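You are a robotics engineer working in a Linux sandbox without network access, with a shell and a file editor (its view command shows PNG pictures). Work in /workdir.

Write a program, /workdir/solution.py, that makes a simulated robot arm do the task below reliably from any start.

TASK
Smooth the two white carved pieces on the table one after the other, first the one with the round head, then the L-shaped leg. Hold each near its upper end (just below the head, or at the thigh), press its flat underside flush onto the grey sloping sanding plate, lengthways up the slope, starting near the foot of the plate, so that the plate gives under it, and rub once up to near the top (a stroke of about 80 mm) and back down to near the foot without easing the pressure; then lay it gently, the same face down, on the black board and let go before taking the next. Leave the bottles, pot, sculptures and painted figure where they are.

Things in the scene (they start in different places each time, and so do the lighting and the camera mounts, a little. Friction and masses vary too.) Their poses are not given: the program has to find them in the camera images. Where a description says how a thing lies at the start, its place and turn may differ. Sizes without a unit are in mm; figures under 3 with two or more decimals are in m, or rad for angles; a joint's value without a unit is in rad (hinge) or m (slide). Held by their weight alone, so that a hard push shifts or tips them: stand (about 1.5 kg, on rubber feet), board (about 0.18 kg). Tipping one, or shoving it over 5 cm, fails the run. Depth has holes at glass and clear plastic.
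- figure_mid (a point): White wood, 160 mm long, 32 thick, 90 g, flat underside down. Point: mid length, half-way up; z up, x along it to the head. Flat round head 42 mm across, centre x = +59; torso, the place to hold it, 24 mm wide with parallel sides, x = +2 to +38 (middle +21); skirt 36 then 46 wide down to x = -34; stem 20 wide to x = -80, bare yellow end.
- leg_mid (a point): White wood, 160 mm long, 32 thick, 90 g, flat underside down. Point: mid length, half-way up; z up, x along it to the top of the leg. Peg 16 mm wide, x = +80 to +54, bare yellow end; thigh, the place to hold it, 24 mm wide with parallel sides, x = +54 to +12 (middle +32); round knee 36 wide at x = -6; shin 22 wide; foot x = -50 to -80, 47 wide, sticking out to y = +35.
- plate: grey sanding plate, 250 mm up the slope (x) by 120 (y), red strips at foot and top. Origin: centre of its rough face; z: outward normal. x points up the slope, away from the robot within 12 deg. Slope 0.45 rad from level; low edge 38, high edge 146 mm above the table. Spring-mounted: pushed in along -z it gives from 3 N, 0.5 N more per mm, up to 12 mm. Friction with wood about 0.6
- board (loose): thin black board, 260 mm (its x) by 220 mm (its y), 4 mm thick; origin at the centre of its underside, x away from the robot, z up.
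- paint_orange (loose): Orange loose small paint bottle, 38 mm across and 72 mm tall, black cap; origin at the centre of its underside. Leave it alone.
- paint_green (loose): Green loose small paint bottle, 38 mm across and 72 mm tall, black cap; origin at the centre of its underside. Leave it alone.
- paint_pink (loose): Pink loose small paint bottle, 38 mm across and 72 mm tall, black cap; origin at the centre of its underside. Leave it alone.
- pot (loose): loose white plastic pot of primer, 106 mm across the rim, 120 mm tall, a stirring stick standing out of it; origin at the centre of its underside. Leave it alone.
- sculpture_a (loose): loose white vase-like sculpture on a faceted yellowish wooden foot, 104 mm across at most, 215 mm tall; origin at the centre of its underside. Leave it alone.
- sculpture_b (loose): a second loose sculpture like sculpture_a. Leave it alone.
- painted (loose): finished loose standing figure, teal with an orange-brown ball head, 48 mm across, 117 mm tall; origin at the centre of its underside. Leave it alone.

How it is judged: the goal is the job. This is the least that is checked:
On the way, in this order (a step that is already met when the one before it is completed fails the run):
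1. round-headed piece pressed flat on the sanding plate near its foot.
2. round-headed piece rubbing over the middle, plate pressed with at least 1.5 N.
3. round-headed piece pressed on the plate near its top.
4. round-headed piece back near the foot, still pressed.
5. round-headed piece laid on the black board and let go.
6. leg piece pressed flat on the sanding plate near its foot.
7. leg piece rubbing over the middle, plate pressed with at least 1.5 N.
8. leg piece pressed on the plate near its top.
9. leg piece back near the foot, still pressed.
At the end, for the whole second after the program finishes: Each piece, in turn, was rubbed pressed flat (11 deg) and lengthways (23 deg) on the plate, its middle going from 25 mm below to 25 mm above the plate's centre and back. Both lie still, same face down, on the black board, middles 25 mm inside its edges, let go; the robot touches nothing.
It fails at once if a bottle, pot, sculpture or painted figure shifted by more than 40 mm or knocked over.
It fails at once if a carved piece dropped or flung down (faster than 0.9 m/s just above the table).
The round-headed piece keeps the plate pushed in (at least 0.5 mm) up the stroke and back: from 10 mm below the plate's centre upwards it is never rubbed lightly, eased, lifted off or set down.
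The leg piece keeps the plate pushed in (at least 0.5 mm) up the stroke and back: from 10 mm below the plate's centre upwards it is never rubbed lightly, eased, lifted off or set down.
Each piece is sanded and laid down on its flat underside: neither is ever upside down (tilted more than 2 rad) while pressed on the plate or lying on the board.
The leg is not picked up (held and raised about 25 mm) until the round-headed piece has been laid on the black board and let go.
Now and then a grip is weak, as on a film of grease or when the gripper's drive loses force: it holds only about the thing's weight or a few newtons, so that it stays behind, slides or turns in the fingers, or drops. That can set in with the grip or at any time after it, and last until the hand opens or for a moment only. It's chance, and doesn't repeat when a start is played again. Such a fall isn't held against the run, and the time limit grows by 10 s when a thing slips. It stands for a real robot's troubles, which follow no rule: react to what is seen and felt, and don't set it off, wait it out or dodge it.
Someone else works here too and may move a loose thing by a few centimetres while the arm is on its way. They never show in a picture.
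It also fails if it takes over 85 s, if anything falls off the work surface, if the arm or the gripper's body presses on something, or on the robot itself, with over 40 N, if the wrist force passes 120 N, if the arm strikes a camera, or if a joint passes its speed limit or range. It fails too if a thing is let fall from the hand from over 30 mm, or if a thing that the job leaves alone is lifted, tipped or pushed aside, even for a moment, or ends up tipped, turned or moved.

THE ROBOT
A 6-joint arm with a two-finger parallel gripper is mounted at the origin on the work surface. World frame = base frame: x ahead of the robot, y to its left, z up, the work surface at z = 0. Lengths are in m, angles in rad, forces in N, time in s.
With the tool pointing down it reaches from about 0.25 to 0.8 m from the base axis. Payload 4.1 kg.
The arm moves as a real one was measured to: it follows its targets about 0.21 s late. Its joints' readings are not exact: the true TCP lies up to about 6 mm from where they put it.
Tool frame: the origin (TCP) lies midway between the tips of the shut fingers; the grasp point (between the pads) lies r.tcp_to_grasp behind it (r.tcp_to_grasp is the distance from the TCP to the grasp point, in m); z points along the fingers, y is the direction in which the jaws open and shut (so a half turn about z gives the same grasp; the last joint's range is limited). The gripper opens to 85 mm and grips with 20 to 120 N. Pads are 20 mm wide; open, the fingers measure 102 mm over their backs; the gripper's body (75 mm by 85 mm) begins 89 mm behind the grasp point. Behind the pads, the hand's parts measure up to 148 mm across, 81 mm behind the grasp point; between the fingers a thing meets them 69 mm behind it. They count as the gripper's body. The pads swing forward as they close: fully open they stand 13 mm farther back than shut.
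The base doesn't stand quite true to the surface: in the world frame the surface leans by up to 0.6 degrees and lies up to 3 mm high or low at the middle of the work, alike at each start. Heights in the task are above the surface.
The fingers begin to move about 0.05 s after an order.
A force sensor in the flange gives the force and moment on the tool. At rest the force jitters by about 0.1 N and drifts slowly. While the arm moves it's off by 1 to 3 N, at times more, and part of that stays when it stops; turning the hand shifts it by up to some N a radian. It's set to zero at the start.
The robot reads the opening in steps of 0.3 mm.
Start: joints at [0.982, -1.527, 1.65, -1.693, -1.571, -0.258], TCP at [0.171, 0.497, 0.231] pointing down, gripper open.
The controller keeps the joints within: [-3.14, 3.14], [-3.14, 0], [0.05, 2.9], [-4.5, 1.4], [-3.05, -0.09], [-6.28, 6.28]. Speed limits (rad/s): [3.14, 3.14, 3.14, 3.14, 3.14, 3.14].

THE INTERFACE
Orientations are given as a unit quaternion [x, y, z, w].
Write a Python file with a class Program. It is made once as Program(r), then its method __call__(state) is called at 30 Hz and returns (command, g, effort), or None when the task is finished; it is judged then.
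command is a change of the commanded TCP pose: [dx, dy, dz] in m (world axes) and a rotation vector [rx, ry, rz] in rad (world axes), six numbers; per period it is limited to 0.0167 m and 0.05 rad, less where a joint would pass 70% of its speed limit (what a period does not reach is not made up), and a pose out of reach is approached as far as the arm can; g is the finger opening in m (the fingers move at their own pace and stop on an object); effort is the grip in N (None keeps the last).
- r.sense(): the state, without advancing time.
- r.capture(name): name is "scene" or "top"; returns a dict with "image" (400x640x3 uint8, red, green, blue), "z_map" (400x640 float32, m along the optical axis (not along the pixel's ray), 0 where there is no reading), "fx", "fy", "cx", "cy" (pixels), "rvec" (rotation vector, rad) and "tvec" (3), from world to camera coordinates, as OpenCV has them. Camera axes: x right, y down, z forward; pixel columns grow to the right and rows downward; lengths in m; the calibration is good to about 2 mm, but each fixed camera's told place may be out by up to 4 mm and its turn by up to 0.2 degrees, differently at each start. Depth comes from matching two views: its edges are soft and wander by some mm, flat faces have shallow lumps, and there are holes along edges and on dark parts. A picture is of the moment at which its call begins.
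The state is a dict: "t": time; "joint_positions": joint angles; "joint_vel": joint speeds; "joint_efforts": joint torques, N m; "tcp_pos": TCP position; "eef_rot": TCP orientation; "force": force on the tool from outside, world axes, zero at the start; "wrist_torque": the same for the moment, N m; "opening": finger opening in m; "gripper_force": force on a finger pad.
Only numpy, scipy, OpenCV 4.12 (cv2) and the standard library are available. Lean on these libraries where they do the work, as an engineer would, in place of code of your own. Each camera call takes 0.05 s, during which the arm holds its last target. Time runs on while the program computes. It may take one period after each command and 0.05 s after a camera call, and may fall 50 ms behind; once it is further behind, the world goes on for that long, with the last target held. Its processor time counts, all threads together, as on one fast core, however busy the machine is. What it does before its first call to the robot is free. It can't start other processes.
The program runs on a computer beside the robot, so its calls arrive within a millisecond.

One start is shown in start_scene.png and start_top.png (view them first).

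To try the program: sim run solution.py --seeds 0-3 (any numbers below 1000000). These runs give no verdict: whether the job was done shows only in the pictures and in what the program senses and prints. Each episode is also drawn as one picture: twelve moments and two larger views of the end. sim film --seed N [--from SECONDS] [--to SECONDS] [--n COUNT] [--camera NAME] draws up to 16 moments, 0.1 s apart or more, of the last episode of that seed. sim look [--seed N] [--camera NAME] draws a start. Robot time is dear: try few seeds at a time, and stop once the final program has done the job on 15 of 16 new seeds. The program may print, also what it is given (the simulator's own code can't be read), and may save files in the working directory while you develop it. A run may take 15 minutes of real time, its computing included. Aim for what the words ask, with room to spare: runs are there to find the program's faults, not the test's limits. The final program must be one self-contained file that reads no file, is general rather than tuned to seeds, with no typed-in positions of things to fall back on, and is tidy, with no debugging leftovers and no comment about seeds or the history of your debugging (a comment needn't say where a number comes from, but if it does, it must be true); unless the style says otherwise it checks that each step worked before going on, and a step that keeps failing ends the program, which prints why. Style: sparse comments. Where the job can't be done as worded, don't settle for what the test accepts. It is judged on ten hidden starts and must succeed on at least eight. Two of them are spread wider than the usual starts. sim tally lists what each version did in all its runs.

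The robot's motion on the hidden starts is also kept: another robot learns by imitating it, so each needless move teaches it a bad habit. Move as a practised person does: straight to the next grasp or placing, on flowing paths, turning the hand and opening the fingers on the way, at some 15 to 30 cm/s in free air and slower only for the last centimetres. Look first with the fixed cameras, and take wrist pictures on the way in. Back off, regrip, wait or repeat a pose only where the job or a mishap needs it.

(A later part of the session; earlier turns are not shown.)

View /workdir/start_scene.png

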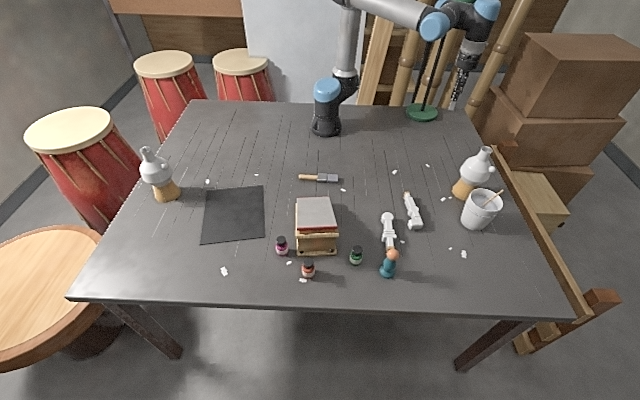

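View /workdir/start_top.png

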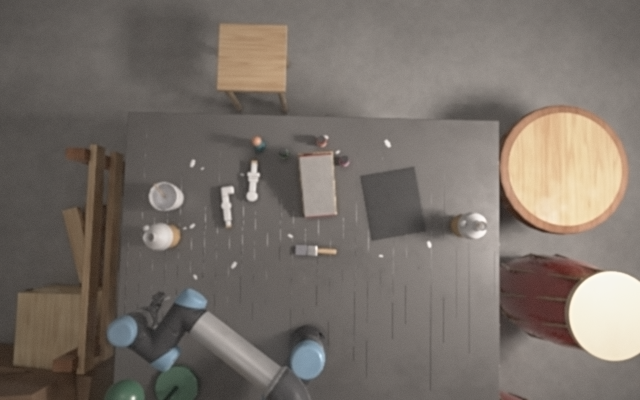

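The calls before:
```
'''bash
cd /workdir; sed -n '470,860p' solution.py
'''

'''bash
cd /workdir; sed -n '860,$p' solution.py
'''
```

```text

    places = sheet.xy[::5, ::5].reshape(-1, 2)
    places = places[((places > sheet.low + 0.11) & (places < np.array(high) - 0.11)).all(1)]
    seeds = sweep(contrast(board_rim(0.016, 4), 0.2), places, yaws, 4)
    seeds = [climb(contrast(board_rim(0.012, 10), 0.3), seed, 0.008)[1] for seed in seeds]
    score, pose = max((climb(contrast(board_rim(0.005, 14), 0.3), seed) for seed in seeds), key=lambda fit: fit[0])
    return score, planar(*pose, BOARD_THICK)


# ---------------------------------------------------------------- paths
# A hand pose is six numbers: the TCP's x, y, z, then yaw (not wrapped), pitch and roll away from pointing down.

DOWN = np.diag([1.0, -1.0, -1.0])
SPEED, ACCELERATION = 0.29, 0.9
METRIC = np.array([1, 1, 1, 0.21, 0.21, 0.21])  # metres of travel that a radian of turn counts for
MARGIN = 0.025


def hand_rotations(hands):
    return Rot.from_euler("ZYX", hands[..., 3:].reshape(-1, 3)).as_matrix().reshape(*hands.shape[:-1], 3, 3) @ DOWN


def to_pose(hand):
    return Pose(hand[:3], hand_rotations(hand))


def to_hand(pose, near_yaw):
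    yaw, pitch, roll = Rot.from_matrix(pose.R @ DOWN).as_euler("ZYX")
    return np.r_[pose.p, near_yaw + wrap(yaw - near_yaw), pitch, roll]


def shifted(hand, step):
    return hand + np.r_[step, 0, 0, 0]


def overreach(hands):
    """How far the wrist is nearer to the base, or farther from it, than suits the arm."""
    wrists = hands[..., :3] - 0.335 * hand_rotations(hands)[..., 2]
    return np.maximum(abs(np.hypot(wrists[..., 0], wrists[..., 1]) - 0.53) - 0.27, 0)


def hand_spheres(opening):
    """Rows of x, y, z, radius in the tool frame."""
    half = opening / 2
    finger = [(half + 0.004, -0.011, 0.011), (half + 0.005, -0.032, 0.012), (half + 0.006, -0.055, 0.013),
              (half + 0.016, -0.088, 0.02), (0.054, -0.108, 0.021), (0.054, -0.13, 0.02)]
    return np.array([(0, side * y, z, radius) for y, z, radius in finger for side in (-1, 1)]
                    + [(0, 0, -z, 0.047) for z in (0.145, 0.185, 0.225)] + [(0, 0, -0.375, 0.15)])


def piece_spheres(piece, held):
    xy = [(x, 0) for x in np.linspace(-0.065, 0.065, 6)] + [(-0.065, 0.018)] * (piece.outline is LEG)
    return np.c_[held(np.c_[xy, np.full(len(xy), THICK / 2)]), np.full(len(xy), 0.019)]


class Obstacles:
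    """A height map of the things on the table, and distances to them."""
    CELL = 0.005
    LEVELS = np.arange(0.02, 0.245, 0.01, dtype=np.float32)

    def __init__(self, cameras, hand, plate):
        self.sheet = Sheet(Pose(), WORK_MIN, WORK_MAX, self.CELL)
        p = np.vstack([camera.cloud(1) for camera in cameras])
        p = p[(p > (*WORK_MIN, 0.016)).all(1) & (p < (*WORK_MAX, 0.235)).all(1)]
        p = p[~near_hand(p, hand) & (np.hypot(p[:, 0], p[:, 1]) > 0.24)]
        self.heights = np.zeros(self.sheet.xy.shape[:2], np.float32)
        np.maximum.at(self.heights, self.cells(p), p[:, 2])
        self.heights[cv2.blur((self.heights > 0).astype(np.float32), (3, 3)) < 0.3] = 0
        self.heights = cv2.morphologyEx(self.heights, cv2.MORPH_CLOSE, np.ones((3, 3)))
        # Depth misses the rims of tall things and the stick in the pot.
        off_plate = PLATE.distance(planar(*flatten(plate)).inv()(np.insert(self.sheet.xy, 2, 0, 2))) > 0.025
        tall = np.where((self.heights > 0.1) & off_plate, np.maximum(self.heights, 0.18), 0).astype(np.float32)
        self.heights = np.maximum(self.heights, cv2.dilate(tall, cv2.getStructuringElement(cv2.MORPH_CROSS, (3, 3))))
        self.distances = None

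    def cells(self, points):
        return tuple(((points[..., i] - float(WORK_MIN[i])) / self.CELL + 0.5).astype(np.int32).clip(0, size - 1)
                     for i, size in zip((1, 0), self.heights.shape))

    def height_at(self, points):
        return self.heights[self.cells(points)]

    def mark(self, piece, present):
        """Enters a piece that lies flat, or takes it out."""
        local = piece.pose.inv()(np.insert(self.sheet.xy, 2, piece.pose.p[2], 2))
        near = (abs(local[..., 0]) < 0.11) & (abs(local[..., 1]) < 0.07) & (self.heights < THICK + 0.025)
        near[near] = piece.outline.distance(local[near]) < (0.003 if present else 0.018)
        self.heights[near] = (THICK + BOARD_THICK) * present
        self.distances = None

    def clearance(self, hands, spheres):
        """Least distance from the spheres to anything, for each hand pose."""
        if self.distances is None:
            self.distances = np.dstack([
                cv2.distanceTransform((self.heights < z - 0.005).astype(np.uint8), cv2.DIST_L2, 5).clip(0, 99)
                for z in self.LEVELS]) * np.float32(self.CELL)
        p = spheres[:, :3] @ np.swapaxes(hand_rotations(hands), -1, -2) + hands[..., None, :3]
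        cells = self.cells(p)
        beside = self.distances[cells]
        above = np.maximum(p[..., 2:].astype(np.float32) - self.LEVELS, 0)
        sunk = np.clip(self.heights[cells] - p[..., 2], 0, 0.03)
        return (np.sqrt((beside * beside + above * above).min(-1)) - sunk - spheres[:, 3]).min(-1)


def smoothstep(u):
    u = np.clip(u, 0, 1)
    return u * u * (3 - 2 * u)


def arc(start, leave, end, arrive, shape, count):
    """A curve that leaves along one direction and arrives against another, turning the hand on the way."""
    reach_out, reach_in, bow, (turn_from, turn_to) = shape
    u = np.linspace(0, 1, count)[:, None]
    a, b = start[:3], end[:3]
    across = np.cross(UP, b - a) / max(np.linalg.norm(b - a), 0.1)
    points = ((1 - u) ** 3 * a + 3 * u * (1 - u) ** 2 * (a + reach_out * leave)
              + 3 * u ** 2 * (1 - u) * (b + reach_in * arrive) + u ** 3 * b + 16 * (u * (1 - u)) ** 2 * bow * across)
    return np.c_[points, start[3:] + smoothstep((u - turn_from) / (turn_to - turn_from)) * (end - start)[3:]]


def route(obstacles, spheres, start, lead_out, end, lead_in):
    """The shortest of a family of paths that keeps clear. It leaves straight along lead_out (which may be zero)
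    and comes in straight against lead_in."""
    a, b = shifted(start, lead_out), shifted(end, lead_in)
    leave, arrive = (lead / np.linalg.norm(lead) if lead.any() else UP for lead in (lead_out, lead_in))
    size, first = min(1.0, np.linalg.norm((b - a) * METRIC) / 0.2), 0.04 * lead_out.any()
    found = []
    for outs, ins, bows in (((first, 0.07, 0.11, 0.17), (0.04, 0.07, 0.11, 0.17), (0,)),
                            ((first, 0.09, 0.17), (0.04, 0.09, 0.17), (-0.04, 0.04, -0.09, 0.09)),
                            ((first, 0.12, 0.3), (0.07, 0.24, 0.38), (0, -0.07, 0.07, -0.16, 0.16))):
        shapes = list(itertools.product(size * np.array(outs), size * np.array(ins), bows, ((0, 1), (0.35, 1), (0, 0.7))))
        paths = np.array([arc(a, leave, b, arrive, shape, 24) for shape in shapes])
        lengths = np.linalg.norm(np.diff(paths, axis=1) * METRIC, axis=2).sum(1)
        clear = obstacles.clearance(paths, spheres)
        from_a, from_b = (np.linalg.norm(paths[..., :3] - hand[:3], axis=2) for hand in (a, b))
        wanted = np.minimum(MARGIN, np.minimum(clear[:, :1] + 0.2 * from_a, clear[:, -1:] + 0.2 * from_b))
        lack = np.maximum(wanted - clear, 0).max(1)
        found += zip(lengths + 1000 * lack ** 2, lack, shapes)
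        _, lack, shape = min(found)
        if lack < 0.006:
            break
    return np.vstack([start, arc(a, leave, b, arrive, shape, 80), end])


def timed(path, first=0.0, last=0.0, top=SPEED, ease=4.0):
    """The path's poses period by period, starting and ending at the given speeds and easing off near the end."""
    along = np.r_[0, np.cumsum(np.linalg.norm(np.diff(path, axis=0) * METRIC, axis=1))]
    s = np.linspace(0, max(along[-1], 1e-6), int(along[-1] / 0.002) + 4)
    path = np.array([np.interp(s, along, column) for column in path.T]).T
    bend = np.linalg.norm(np.gradient(np.gradient(path * METRIC, s, axis=0), s, axis=0), axis=1)
    bend = np.convolve(np.pad(bend, 3, "edge"), np.ones(7) / 7, "valid")
    limit = np.minimum(np.sqrt(ACCELERATION / (bend + 1e-6)), np.minimum(top, 0.03 + ease * (s[-1] - s))) ** 2
    limit[0], limit[-1] = first ** 2, last ** 2
    gain = 2 * ACCELERATION * s
    limit = np.minimum.accumulate(limit - gain) + gain
    speed = np.sqrt(np.maximum(np.minimum.accumulate((limit + gain)[::-1])[::-1] - gain, 0))
    t = np.r_[0, np.cumsum(2 * np.diff(s) / (speed[1:] + speed[:-1]))]
    ticks = np.linspace(0, t[-1], int(np.ceil(t[-1] / DT)) + 1)[1:]
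    return np.array([np.interp(ticks, t, column) for column in path.T]).T


def creep(hand, direction, distance, speed):
    return [shifted(hand, direction * d) for d in np.arange(1, distance / (speed * DT)) * speed * DT]


def lean_of(held):
    """The pitch of the held piece when the hand points straight down; negative if its lower end hangs."""
    return np.arctan2(held.R[2, 0], -held.R[2, 2])


def laying(held, spot, near_yaw):
    """Hand poses that lay the piece on the spot. One that hangs steeply is stood on its end and lowered about it,
    the hand leaning along as far as it may."""
    lean, hand = lean_of(held), held.inv()
    pad, edge = hand(-PAD_REACH * UP), Pose((0.08 * np.sign(lean), 0, 0))
    hands = []
    for u in np.linspace(0, 1, 12) if abs(lean) > 0.5 else [1]:
        pose = spot * edge * Pose(R=turn("y", lean * (1 - u))) * edge.inv()
        R = pose.R @ turn("y", np.sign(lean) * max(0, abs(lean) * u - 0.7)) @ hand.R
        hands.append(to_hand(Pose(pose(pad) + PAD_REACH * R[:, 2], R), near_yaw))
        near_yaw = hands[-1][3]
    return np.array(hands)


# ---------------------------------------------------------------- the job

GRIP, LIGHT_GRIP = 80.0, 20.0
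JAW_GAP, EMPTY_GAP = 0.054, 0.006
TIP_HEIGHT = 0.009  # of the fingertips above the piece's underside
HALF_STROKE, RUB_SPEED = 0.04, 0.08
PRESS_DEPTH = 0.007  # 6.5 N on the sprung plate
MAX_MISHAPS = 8
STILL = np.zeros(3)


class Mishap(Exception):
    """A step went wrong and is to be tried again."""


class Failure(Exception):
    """The job cannot go on."""


class Program:
    def __init__(self, r):
        self.r = r
        self.pieces = [Piece("round-headed piece", FIGURE, [(23, 0, 24), (-57, 0, 20), (59, 0, 42)]),
                       Piece("leg", LEG, [(31, 0, 24), (-36, 0, 22), (-65, 11.5, 47), (67, 0, 16)])]
        self.jaws, self.effort = JAW_GAP, GRIP
        self.spread = JAW_GAP  # the opening with which the piece was taken and is let go
        self.held = None  # the piece's pose in the tool frame while it is gripped
        self.grip_felt, self.look_due = None, np.inf
        self.way_out = STILL  # the straight lead with which the next path has to begin
        self.trim = self.trim_wanted = STILL  # from the hand's place by its joints to its place as seen
        self.touch, self.odd_touch = 0.0, np.inf  # heights over the seen plate at which it was felt
        self.caution = 0.0  # room added round a grasp after a bump
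        self.forces = deque(maxlen=14)
        self.job = self.run()

    def __call__(self, state):
        self.state = state
        try:
            return next(self.job, None)
        except Failure as failure:
            print(f"Stopped: {failure}.")
            return None

    def run(self):
        self.survey()
        mishaps = 0
        while True:
            piece = next((piece for piece in self.pieces if not piece.laid), None)
            try:
                if piece is None:
                    yield from self.withdraw(0.07)
                    self.look("scene")
                    self.check_laid()
                    print("Both pieces are sanded and lie on the board.")
                    return
                yield from self.advance(piece)
            except Mishap as mishap:
                print(f"{self.state['t']:.1f} s: {mishap}.")
                mishaps += 1
                if mishaps > MAX_MISHAPS:
                    raise Failure(f"too many mishaps, the last being that {mishap}")

    def advance(self, piece):
        """Does what the piece needs next."""
        if self.held is not None:
            if piece.sanded:
                yield from self.lay_on_board(piece)
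            else:
                yield from self.set_aside(piece)
        elif piece.lost:
            yield from self.search(piece)
        elif piece.pose.R[2, 2] < 0.7:
            yield from self.roll_over(piece)
        else:
            well_held = yield from self.pick(piece)
            if well_held and not piece.sanded:
                yield from self.sand(piece)

    # ------------------------------------------------------------ sensing

    @property
    def tcp(self):
        read = Pose(self.state["tcp_pos"], Rot.from_quat(self.state["eef_rot"]).as_matrix())
        return (self.table.inv() * read).moved(self.trim)

    def look(self, *names):
        cameras = [camera for camera in self.cameras if camera.name in names]
        for camera in cameras:
            camera.take(self.r.capture(camera.name))
        return cameras

    def survey(self):
        self.cameras = cameras = [Camera(name, self.r.capture(name)) for name in ("scene", "top")]
        self.table = level(cameras)
        self.sent = self.table * self.tcp
        offsets = []
        for piece, (score, piece.pose) in zip(self.pieces, find_pieces(cameras, self.pieces)):
            if score < 0.6:
                raise Failure(f"the {piece.name} is not to be seen")
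            fits = [fit_near([camera], piece, piece.pose, reach=0) for camera in cameras]
            if min(score for score, _ in fits) > 0.7 and gap(fits[0][1], fits[1][1]) < 0.025:
                offsets.append(fits[0][1].p - fits[1][1].p)
                piece.pose.p = (fits[0][1].p + fits[1][1].p) / 2
        if offsets:  # each camera is taken to be half to blame for their disagreement
            for camera, share in zip(cameras, (-0.5, 0.5)):
                camera.pose = camera.pose.moved(share * np.mean(offsets, axis=0))
        guess = guess_plate(cameras[1])
        score, self.plate = fit_plate(cameras, guess) if guess else (0, None)
        if score < 0.45:
            raise Failure("the sanding plate is not to be seen")
        score, self.board = fit_board(cameras, WORK_MIN, WORK_MAX, np.arange(-15, 16) * 0.1)
        if score < 0.25:
            raise Failure("the board is not to be seen")
        self.trim = self.trim_wanted = wrist_error(cameras[0], self.tcp)
        self.hand = to_hand(self.tcp, 0)
        self.obstacles = Obstacles(cameras, self.tcp, self.plate)

    def resting_force(self):
        """The force a moment ago. The sensor wanders, so contact is judged against this."""
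        return np.median(list(self.forces)[:-4] or self.forces, axis=0)

    def push(self, normal, zero):
        """The least and the greatest force along the normal in the last two periods."""
        pushes = (np.array(self.forces)[-2:] - zero) @ normal
        return pushes.min(), pushes.max()

    def height_over(self, surface):
        """Of the held piece's underside, below the pads."""
        return (surface.inv() * self.tcp * self.held)((self.held.inv().p[0], 0, 0))[2]

    def check_bump(self, piece):
        if len(self.forces) > 4 and np.linalg.norm(self.forces[-1] - self.resting_force()) > 10.0:
            self.hand, self.way_out = shifted(to_hand(self.tcp, self.hand[3]), 0.005 * UP), 0.03 * UP
            self.look_due, piece.lost = self.state["t"], self.held is None
            self.caution += 0.006
            self.forces.clear()
            raise Mishap("the hand met something")

    def grips(self, width):
        """Whether the fingers are firmly shut on something this wide. Under load they read some 4 mm narrow."""
        return -0.009 < self.state["opening"] - width < 0.0015 and self.state["gripper_force"] > GRIP / 3

    def check_held(self, piece):
        """Raises if the fingers are empty. Returns whether the grip feels different from before."""
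        felt = np.array([self.state["opening"], self.state["gripper_force"]])
        if felt[0] < EMPTY_GAP:
            piece.pose, piece.lost, self.held = self.tcp * self.held, True, None
            raise Mishap(f"the {piece.name} slipped out of the fingers")
        changed = (abs(felt - self.grip_felt) > (0.0008, 3.0)).any()
        if changed:
            self.grip_felt = felt
        return changed

    def inspect(self, piece):
        """Looks at the piece in the fingers. Returns whether it has shifted there, and if so notes its new pose."""
        held = fit_held(self.look("scene"), self.obstacles, piece, self.tcp, self.held)
        if held is None:
            return False
        pad = self.held.inv()(-PAD_REACH * UP)
        slide = held(pad) - self.held(pad)
        change = max(abs(wrap(lean_of(held) - lean_of(self.held))) / 0.08, abs(slide[2]) / 0.009)
        if change < (2 if piece.slipped else 1):
            return False
        self.held, piece.slipped = held.moved((0, -slide[1], 0)), True
        return True

    def watch_grip(self, piece, need_firm):
        """Called each period while carrying: a change in the grip is followed by a look at the piece."""
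        if self.check_held(piece):
            self.look_due = min(self.look_due, self.state["t"] + 0.12)
        if self.state["t"] > self.look_due:
            self.look_due = np.inf
            if self.inspect(piece):
                raise Mishap(f"the {piece.name} shifted in the fingers")
            if need_firm and not self.grips(piece.holds[0, 2]):
                raise Mishap("the grip gave way")

    def follow_board(self):
        """Notes from the last scene picture whether the board has been moved."""
        middle, yaws = self.board.p[:2], self.board.yaw + np.arange(-3, 4) * 0.1
        score, board = fit_board(self.cameras[:1], middle - 0.2, middle + 0.2, yaws)
        if score > 0.5 and gap(board, self.board) > 0.01:
            self.board = board

    def on_board(self, pose):
        local = self.board.inv() * pose
        return (abs(local.p[:2]) < BOARD_HALF - 0.035).all() and local.R[2, 2] > 0.98

    def check_laid(self):
        """Checks in the last scene picture that a piece just laid on the board does lie there."""
        for piece in self.pieces:
            if piece.laid and not piece.checked:
                self.follow_board()
                score, pose = fit_near(self.cameras[:1], piece, piece.pose)
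                self.obstacles.mark(piece, False)
                if score < 0.65 or not self.on_board(pose):
                    piece.laid, piece.lost = False, True
                    raise Mishap(f"the {piece.name} is not seen where it was laid")
                piece.pose, piece.checked = pose, True
                self.obstacles.mark(piece, True)

    def track(self, piece):
        """Looks again at the piece that is about to be taken. Returns whether it has been moved."""
        score, pose = fit_near(self.look("scene"), piece, piece.pose)
        self.trim_wanted = self.trim + 0.7 * wrist_error(self.cameras[0], self.tcp)
        if score > 0.7 and gap(pose, piece.pose) < 0.009:
            return False
```

```text
            return False
        self.look("top")
        score, pose = fit_near(self.cameras, piece, piece.pose)
        if score < 0.55:
            piece.lost = True
            raise Mishap(f"the {piece.name} is no longer where it lay")
        if gap(pose, piece.pose) < 0.007:
            return False
        piece.pose = pose
        return True

    # ------------------------------------------------------------ moving

    def step(self, hand):
        self.trim = self.trim + np.clip(self.trim_wanted - self.trim, -0.0004, 0.0004)
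        goal = self.table * to_pose(hand).moved(-self.trim)
        move, spin = goal.p - self.sent.p, Rot.from_matrix(goal.R @ self.sent.R.T).as_rotvec()
        move *= 0.016 / max(np.linalg.norm(move), 0.016)
        spin *= 0.049 / max(np.linalg.norm(spin), 0.049)
        self.sent = Pose(self.sent.p + move, Rot.from_rotvec(spin).as_matrix() @ self.sent.R)
        self.hand = hand
        yield np.r_[move, spin], self.jaws, self.effort
        self.forces.append(self.table.R.T @ self.state["force"])

    def follow(self, hands):
        for hand in hands:
            yield from self.step(hand)

    def wait(self, done, seconds):
        for _ in range(round(seconds / DT)):
            if done():
                break
            yield from self.step(self.hand)

    def settle(self, within, piece=None):
        """Waits for the lagging arm. Motion cut off at a joint's limit is not made up, so it is asked for again."""
        for period in range(48):
            if gap(self.tcp, to_pose(self.hand)) < within:
                return
            if period == 22:
                self.sent = self.table * self.tcp.moved(-self.trim)
            yield from self.step(self.hand)
            if piece:
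                self.check_bump(piece)
        raise Mishap("the arm did not get to where it was sent")

    def plan(self, goal, lead_in, piece=None):
        spheres = hand_spheres(self.state["opening"] if piece else self.jaws)
        if piece:
            spheres = np.vstack([spheres, piece_spheres(piece, self.held)])
        way_out, self.way_out = self.way_out, STILL
        return route(self.obstacles, spheres, self.hand, way_out, goal, lead_in)

    def withdraw(self, distance):
        goal = shifted(self.hand, -distance * to_pose(self.hand).R[:, 2])
        yield from self.follow(timed(np.array([self.hand, goal]), ease=20))
        yield from self.settle(0.015)
        self.way_out = STILL

    def open_hand(self, opening):
        self.jaws, self.effort, self.held = opening, GRIP, None
        yield from self.wait(lambda: self.state["opening"] > opening - 0.014, 1.0)
        self.way_out = -0.035 * to_pose(self.hand).R[:, 2]

    def unwound(self, hand):
        """The same pose, a whole turn further round if the last joint could not otherwise reach it."""
        now = to_hand(self.tcp, self.hand[3])
        swing = np.arctan2(hand[1], hand[0]) - np.arctan2(now[1], now[0])
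        joint = self.state["joint_positions"][5] + swing - (hand[3] - now[3])
        return hand + 2 * np.pi * np.sign(joint) * (abs(joint) > 5.3) * np.eye(6)[3]

    # ------------------------------------------------------------ steps

    def choose_grasp(self, piece, seats):
        """Seats are pairs of a width and a frame on the piece, at the fingertips, with z up and x along it. The hand
        leans, opens less or leaves the first seat only where something stands close. Returns the seat's index, the
        hand pose and the opening."""
        leans = np.array([0, 0.2, -0.2, 0.38, -0.33])
        options = []
        for index, (width, seat) in enumerate(seats):
            grips = [seat * Pose((-0.0115 * np.tan(lean), 0, 0.004 * abs(lean)), turn("y", lean) @ DOWN) for lean in leans]
            poses = [piece.pose * grip for grip in grips]
            descents = np.array([[shifted(to_hand(pose, 0), -d * pose.R[:, 2]) for d in (0, 0.02, 0.04)] for pose in poses])
            posture = 2 * abs(leans) + 2 * abs(descents[:, 0, 4]) + 400 * overreach(descents[:, 0]) + 8 * (index > 0)
            if index == 0 and not piece.sanded:
                folded = overreach(np.array([to_hand(self.plate * Pose((-HALF_STROKE, 0, 0)) * grip, 0) for grip in grips]))
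                posture += 400 * np.maximum(folded - min(folded[0], 0.03), 0)
            for spare in (0.03, 0.02):
                spheres = hand_spheres(width + spare)[0 if piece.flat else 2:]  # on a slope the tips are meant to be close
                rooms = self.obstacles.clearance(descents, spheres).min(1) - self.caution
                costs = posture + 400 * np.maximum(0.016 - rooms, 0) + 3000 * np.maximum(0.006 - rooms, 0) + (spare < 0.03)
                options += [(cost, room, index, pose, width + spare) for cost, room, pose in zip(costs, rooms, poses)]
            if min(option[0] for option in options) < 8:
                break
        _, room, index, pose, jaws = min(options, key=lambda option: option[0])
        if room + self.caution < -0.008:
            raise Failure(f"there is no room for the hand at the {piece.name}")
        hands = [self.unwound(to_hand(pose * Pose(R=turn("z", half_turn)), self.hand[3])) for half_turn in (0, np.pi)]

        def turning(hand):
            at_plate = self.unwound(np.r_[self.plate.p, hand[3] + wrap(self.plate.yaw - piece.pose.yaw), 0, 0])
            return abs(hand[3] - self.hand[3]) + abs(at_plate[3] - hand[3])

        return index, min(hands, key=turning), jaws

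    def reach(self, piece, seats, marks):
        """Goes to a grasp, looking at the piece again when the given distances are left. Returns the seat's index."""
        speed, moved = 0.0, True
        while moved:
            index, goal, self.jaws = self.choose_grasp(piece, seats)
            moved = False
            for hand in timed(self.plan(goal, -0.04 * to_pose(goal).R[:, 2]), speed):
                yield from self.step(hand)
                self.check_bump(piece)
                left = np.linalg.norm((goal - hand) * METRIC)
                if marks and left < marks[0]:
                    marks = [mark for mark in marks if mark < left - 0.02]
                    moved, speed = self.track(piece), 0.08
                    if marks:
                        self.check_laid()
                    if moved:
                        break
        yield from self.settle(0.005, piece)
        return index

    def close_on(self, piece, width):
        spread = self.jaws
        for again in (False, True):
            if again:
                yield from self.open_hand(spread)
            self.jaws = 0.0
            yield from self.wait(lambda: self.state["gripper_force"] > 0.9 * GRIP or self.state["opening"] < EMPTY_GAP, 0.7)
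            yield from self.follow([self.hand] * 2)
            opening, squeeze = self.grip_felt = self.state["opening"], self.state["gripper_force"]
            if squeeze > GRIP / 3 or opening < EMPTY_GAP:
                break
        if not self.grips(width):
            if opening > EMPTY_GAP and squeeze > GRIP / 3:
                piece.shift = (-0.009 if piece.shift > 0 or opening < width else 0.009) * piece.flat
            piece.lost = True
            yield from self.open_hand(spread)
            raise Mishap(f"the grip on the {piece.name} is wrong ({1000 * opening:.0f} mm, {squeeze:.0f} N)")
        self.held, self.way_out = to_pose(self.hand).inv() * piece.pose, 0.025 * UP
        self.look_due, self.spread, piece.slipped = self.state["t"] + 0.75, spread, not piece.flat

    def pick(self, piece):
        """Returns whether the piece is held well enough to sand it."""
        self.obstacles.mark(piece, False)
        height = TIP_HEIGHT if piece.flat else TIP_HEIGHT + 0.003
        seats = [(width, Pose((x + piece.shift, y, height))) for x, y, width in piece.holds]
        index = yield from self.reach(piece, seats, [0.1, 0.042] if piece.flat else [])
        yield from self.close_on(piece, seats[index][0])
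        return index == 0 and piece.flat

    def carry(self, piece, hands, goal, need_firm=False):
        """Follows the poses, minding the grip, until the hand is close to the goal."""
        start, away = self.tcp.p, False
        for hand in hands:
            yield from self.step(hand)
            away = away or np.linalg.norm(self.tcp.p - start) > 0.01
            if not away:
                self.forces.clear()
            self.watch_grip(piece, need_firm)
            self.check_bump(piece)
            if away and np.linalg.norm(self.tcp.p - goal[:3]) < 0.02:
                return

    def feel(self, piece, hands, normal, force):
        """Follows the poses until a surface is felt. Returns the force before that, or None."""
        for hand in hands:
            yield from self.step(hand)
            self.check_held(piece)
            zero = self.resting_force()
            least, most = self.push(normal, zero)
            if least > force or most > force + 1.5:
                return zero
        return None

    def on_plate(self, along, height):
        return to_hand(self.plate * Pose((along, 0, height)) * self.held.inv(), self.hand[3])

    def sand(self, piece):
        normal = self.plate.R[:, 2]
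        goal = self.unwound(self.on_plate(-HALF_STROKE, self.touch + 0.007))
        hands = iter([*timed(self.plan(goal, 0.016 * normal, piece), last=0.025), *creep(goal, -normal, 0.024, 0.025)])
        yield from self.carry(piece, hands, goal, need_firm=True)
        grip = self.grip_felt
        zero = yield from self.feel(piece, hands, normal, 2.2)
        touch = self.height_over(self.plate)
        self.way_out = (0.02 + max(-touch, 0)) * normal
        if zero is None or self.grip_felt is not grip or self.look_due < np.inf:
            piece.slipped = True
            raise Mishap("the plate was not felt" if zero is None else "the grip gave way at the plate")
        # A piece that has slid or swung meets the plate early or late; the same reading twice is the plate itself.
        if abs(touch - self.touch) > 0.0065 and abs(touch - self.odd_touch) > 0.003:
            self.odd_touch, piece.slipped = touch, True
            self.inspect(piece)
            raise Mishap(f"the {piece.name} met the plate {1000 * (touch - self.touch):+.0f} mm from where it should")
        yield from self.rub(piece, touch, zero)
        self.touch, piece.sanded = touch, True

    def rub(self, piece, touch, zero):
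        """Presses the plate in and strokes up and back. If that fails it returns to the foot and raises."""
        normal, height = self.plate.R[:, 2], touch - PRESS_DEPTH
        self.hand = self.on_plate(-HALF_STROKE, height)
        self.way_out = (0.016 + PRESS_DEPTH) * normal
        yield from self.wait(lambda: self.height_over(self.plate) < height + 0.0015, 0.6)
        if self.push(normal, zero)[1] < 4.2:
            piece.slipped = True
            raise Mishap("the plate did not give")
        along, kept = -HALF_STROKE, True
        for end in (HALF_STROKE, -HALF_STROKE):
            stroke = timed(np.outer((along, end), np.eye(6)[0]), top=RUB_SPEED, ease=12)[:, 0]
            for along in np.r_[stroke, end, end, end]:
                yield from self.step(self.on_plate(along, height))
                slipped = self.check_held(piece)
                least, most = self.push(normal, zero)
                if most < 5.0:
                    height = max(height - 0.0004, touch - PRESS_DEPTH - 0.004)
                elif least > 10.0:
                    height += 0.0002
                kept = kept and most > 3.3 and not slipped
                if not kept and end > 0:
                    break
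        if not kept:
            piece.slipped = True
            raise Mishap("the grip or the pressure gave way during the stroke")

    def spot_costs(self, hand, spots, spheres):
        """Hand poses at the spots (x, y, yaw), given one relative to the spot, and a cost for want of room or reach."""
        hands = np.tile(hand, (len(spots), 1))
        hands[:, :3] = Rot.from_euler("z", spots[:, 2:]).apply(hand[:3]) + np.insert(spots[:, :2], 2, 0, 1)
        hands[:, 3] += spots[:, 2]
        lack = np.maximum(MARGIN - self.obstacles.clearance(hands, spheres), 0)
        return hands, 10 * lack + 5 * overreach(hands)

    def free_spot(self, piece, hand, turns):
        """The nearest place on the table that the piece can be brought to and taken from again."""
        line = np.arange(-7, 8) * 0.03
        shifts = np.array(list(itertools.product(line, line, turns)))
        spots = shifts + (*(self.tcp * self.held).p[:2], self.hand[3] - hand[3])
        spheres = np.vstack([hand_spheres(self.spread), piece_spheres(piece, self.held)])
        hands, costs = self.spot_costs(hand, spots, spheres)
        costs += self.spot_costs(np.r_[piece.holds[0, :2], TIP_HEIGHT, 0, 0, 0], spots, hand_spheres(JAW_GAP))[1]
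        costs += np.linalg.norm(shifts * (1, 1, 0.1), axis=1)
        best = np.argsort(costs)[:80]
        ways = np.linspace(self.hand, hands[best], 8)
        ways[..., 2] = max(self.hand[2], hand[2]) + 0.04
        clear = self.obstacles.clearance(ways, spheres)
        lack = np.maximum(np.minimum(clear[0], MARGIN) - clear, 0).max(0)
        return planar(*spots[best[np.argmin(costs[best] + 20 * lack)]])

    def board_spot(self, piece):
        """Side by side, the first piece on the side away from the plate."""
        heading = self.board.yaw + np.pi / 2 * np.round(wrap(self.plate.yaw - self.board.yaw) / (np.pi / 2))
        frame = planar(*self.board.p[:2], heading)
        side = np.sign(frame.inv()(self.plate.p)[1]) * (1 if piece is self.pieces[1] else -1)
        shifts = np.array(list(itertools.product(np.arange(-2, 3) * 0.02, np.arange(-4, 5) * 0.015, [0])))
        spots = frame(shifts) + (0, 0, heading)
        spheres = np.vstack([hand_spheres(self.spread), piece_spheres(piece, self.held)])
        _, costs = self.spot_costs(laying(self.held, Pose(), 0)[-1], spots, spheres)
        return planar(*spots[np.argmin(costs + np.linalg.norm(shifts - (0, 0.045 * side, 0), axis=1))], BOARD_THICK)

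    def put_down(self, piece, spot):
        above = spot.moved(0.006 * UP)
        lowering = laying(self.held, above, self.hand[3])
        lowering += self.unwound(lowering[-1]) - lowering[-1]
        path = timed(self.plan(lowering[0], 0.02 * UP, piece), last=0.01)
        if piece.slipped:
            self.look_due = min(self.look_due, self.state["t"] + max(len(path) * DT - 0.3, 0.3))
        hanging = len(lowering) > 1
        hands = iter([*path, *(timed(lowering, 0.01, 0.01, 0.15) if hanging else creep(path[-1], -UP, 0.012, 0.01))])
        yield from self.carry(piece, hands, lowering[0])
        if hanging:
            self.effort = LIGHT_GRIP
            yield from self.feel(piece, hands, UP, 25.0)
            self.held = to_pose(lowering[-1]).inv() * above
            felt = None
        else:
            felt = yield from self.feel(piece, hands, UP, 2.0)
        height = self.height_over(spot)
        if height > 0.007 or hanging:  # met with one end first: a light grip lets the piece turn flat
            self.effort, self.hand = LIGHT_GRIP, to_hand(self.tcp, self.hand[3])
            yield from self.follow([self.hand] * 4)
            self.forces.clear()
            yield from self.feel(piece, creep(self.hand, -UP, height + 0.005, 0.025), UP, 8.0)
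        self.hand = to_hand(self.tcp, self.hand[3])
        if felt is None or height > 0.007:
            self.inspect(piece)
            pose = self.tcp * self.held
            if pose.p[2] - spot.p[2] > 0.022 or pose.R[2, 2] < 0.94:
                self.way_out = 0.01 * UP
                raise Mishap(f"the {piece.name} has not come to lie")
        piece.pose = spot
        yield from self.open_hand(self.spread)

    def set_aside(self, piece):
        """Puts the piece on the table to be gripped afresh."""
        yield from self.put_down(piece, self.free_spot(piece, laying(self.held, Pose(), 0)[-1], (0, -0.6, 0.6)))
        piece.lost = True

    def lay_on_board(self, piece):
        self.look("scene")
        self.follow_board()
        yield from self.put_down(piece, self.board_spot(piece))
        self.obstacles.mark(piece, True)
        piece.laid = True

    def roll_over(self, piece):
        """Tips a piece that lies on its side or back a quarter turn towards its underside."""
        roll = np.pi / 2 * np.round(Rot.from_matrix(piece.pose.R).as_euler("ZYX")[2] / (np.pi / 2))
        roll = np.pi if abs(roll) > 2 else roll
        x, _, width = piece.holds[0]
        width = width if roll == np.pi else THICK
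        yield from self.reach(piece, [(width, Pose((x, 0, THICK / 2), turn("x", -roll)) * Pose(-0.005 * UP))], [])
        yield from self.close_on(piece, width)
        tipped = Pose(R=turn("x", roll - 1.05 * np.sign(roll)))
        hand = tipped * self.held.inv()
        hand = hand.moved(max(0.003 - tipped(piece.skin)[:, 2].min(), 0.034 - hand.p[2]) * UP)
        spot = self.free_spot(piece, to_hand(hand, 0), np.arange(-2, 3) * 0.7)
        goal = self.unwound(to_hand(spot * hand, self.hand[3]))
        self.look_due, self.way_out = np.inf, 0.04 * UP
        for hand in timed(self.plan(goal, 0.03 * UP, piece)):
            yield from self.step(hand)
            self.check_held(piece)
        yield from self.settle(0.003)
        piece.pose, piece.lost = self.tcp * self.held, True
        yield from self.open_hand(width + 0.016)
        yield from self.wait(lambda: False, 0.2)
        yield from self.withdraw(0.06)

    def search(self, piece):
        """Finds a piece that has fallen or been put aside, moving the arm out of the view only if need be."""
        self.jaws, self.effort = self.jaws or self.spread, GRIP
        if self.way_out.any() or self.hand[2] < 0.055:
            yield from self.withdraw(0.055)
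        yield from self.settle(0.01)
        pose = self.find(piece, clear_view=False)
        bearing = np.arctan2(piece.pose.p[1], piece.pose.p[0])
        for side in (-1, 1):
            if pose is None:
                aside = bearing + 0.55 * side * np.sign(bearing or 1)
                goal = self.unwound(np.array([0.45 * np.cos(aside), 0.45 * np.sin(aside), 0.25, self.hand[3], 0, 0]))
                yield from self.follow(timed(self.plan(goal, STILL), ease=20))
                yield from self.settle(0.02)
                pose = self.find(piece, clear_view=True)
        if pose is None:
            raise Failure(f"the {piece.name} is not to be found")
        score, plate = fit_plate(self.cameras, self.plate)
        if score > 0.6 and gap(plate, self.plate) > 0.012:
            self.plate = plate
        piece.pose, piece.lost = pose, False
        if piece.sanded and self.on_board(pose):
            self.obstacles.mark(piece, True)
            piece.laid = piece.checked = True

    def find(self, piece, clear_view):
        """The pose of a lost piece, or None. Only with a clear view is one that does not lie flat believed."""
        cameras = self.look("scene", "top")
        score, pose = fit_fallen(cameras, self.obstacles, piece, self.tcp)
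        x, y, yaw = flatten(pose or piece.pose)
        floor = BOARD_THICK * (abs(self.board.inv()((x, y, 0))[:2]) < BOARD_HALF).all()
        agreement, flat = max((fit_near(cameras, piece, planar(x, y, yaw + half_turn, floor)) for half_turn in (0, np.pi)),
                              key=lambda fit: fit[0])
        if agreement > 0.8:
            near, loose = fit_solid(cameras, self.obstacles, piece, (flat.R[None], flat.p[None]), Pose(), list(range(6)), 1)
            if near > max(0.75 * score, 0.08) and abs(loose.R[2, 0]) < 0.1 and loose.p[2] < 0.014:
                return flat
        if not clear_view or score < 0.1:
            return None
        if piece.outline is FIGURE and pose.R[2, 2] < 0.7:
            print(f"Both faces of the {piece.name} look alike; its underside is a guess.")
            rolled_away = pose.R[:2, 2] @ (pose(THICK / 2 * UP) - piece.pose.p)[:2] > 0
            if pose.R[2, 2] < -0.7 or not rolled_away:
                pose = pose * Pose(THICK * UP, DOWN)
        return pose
```

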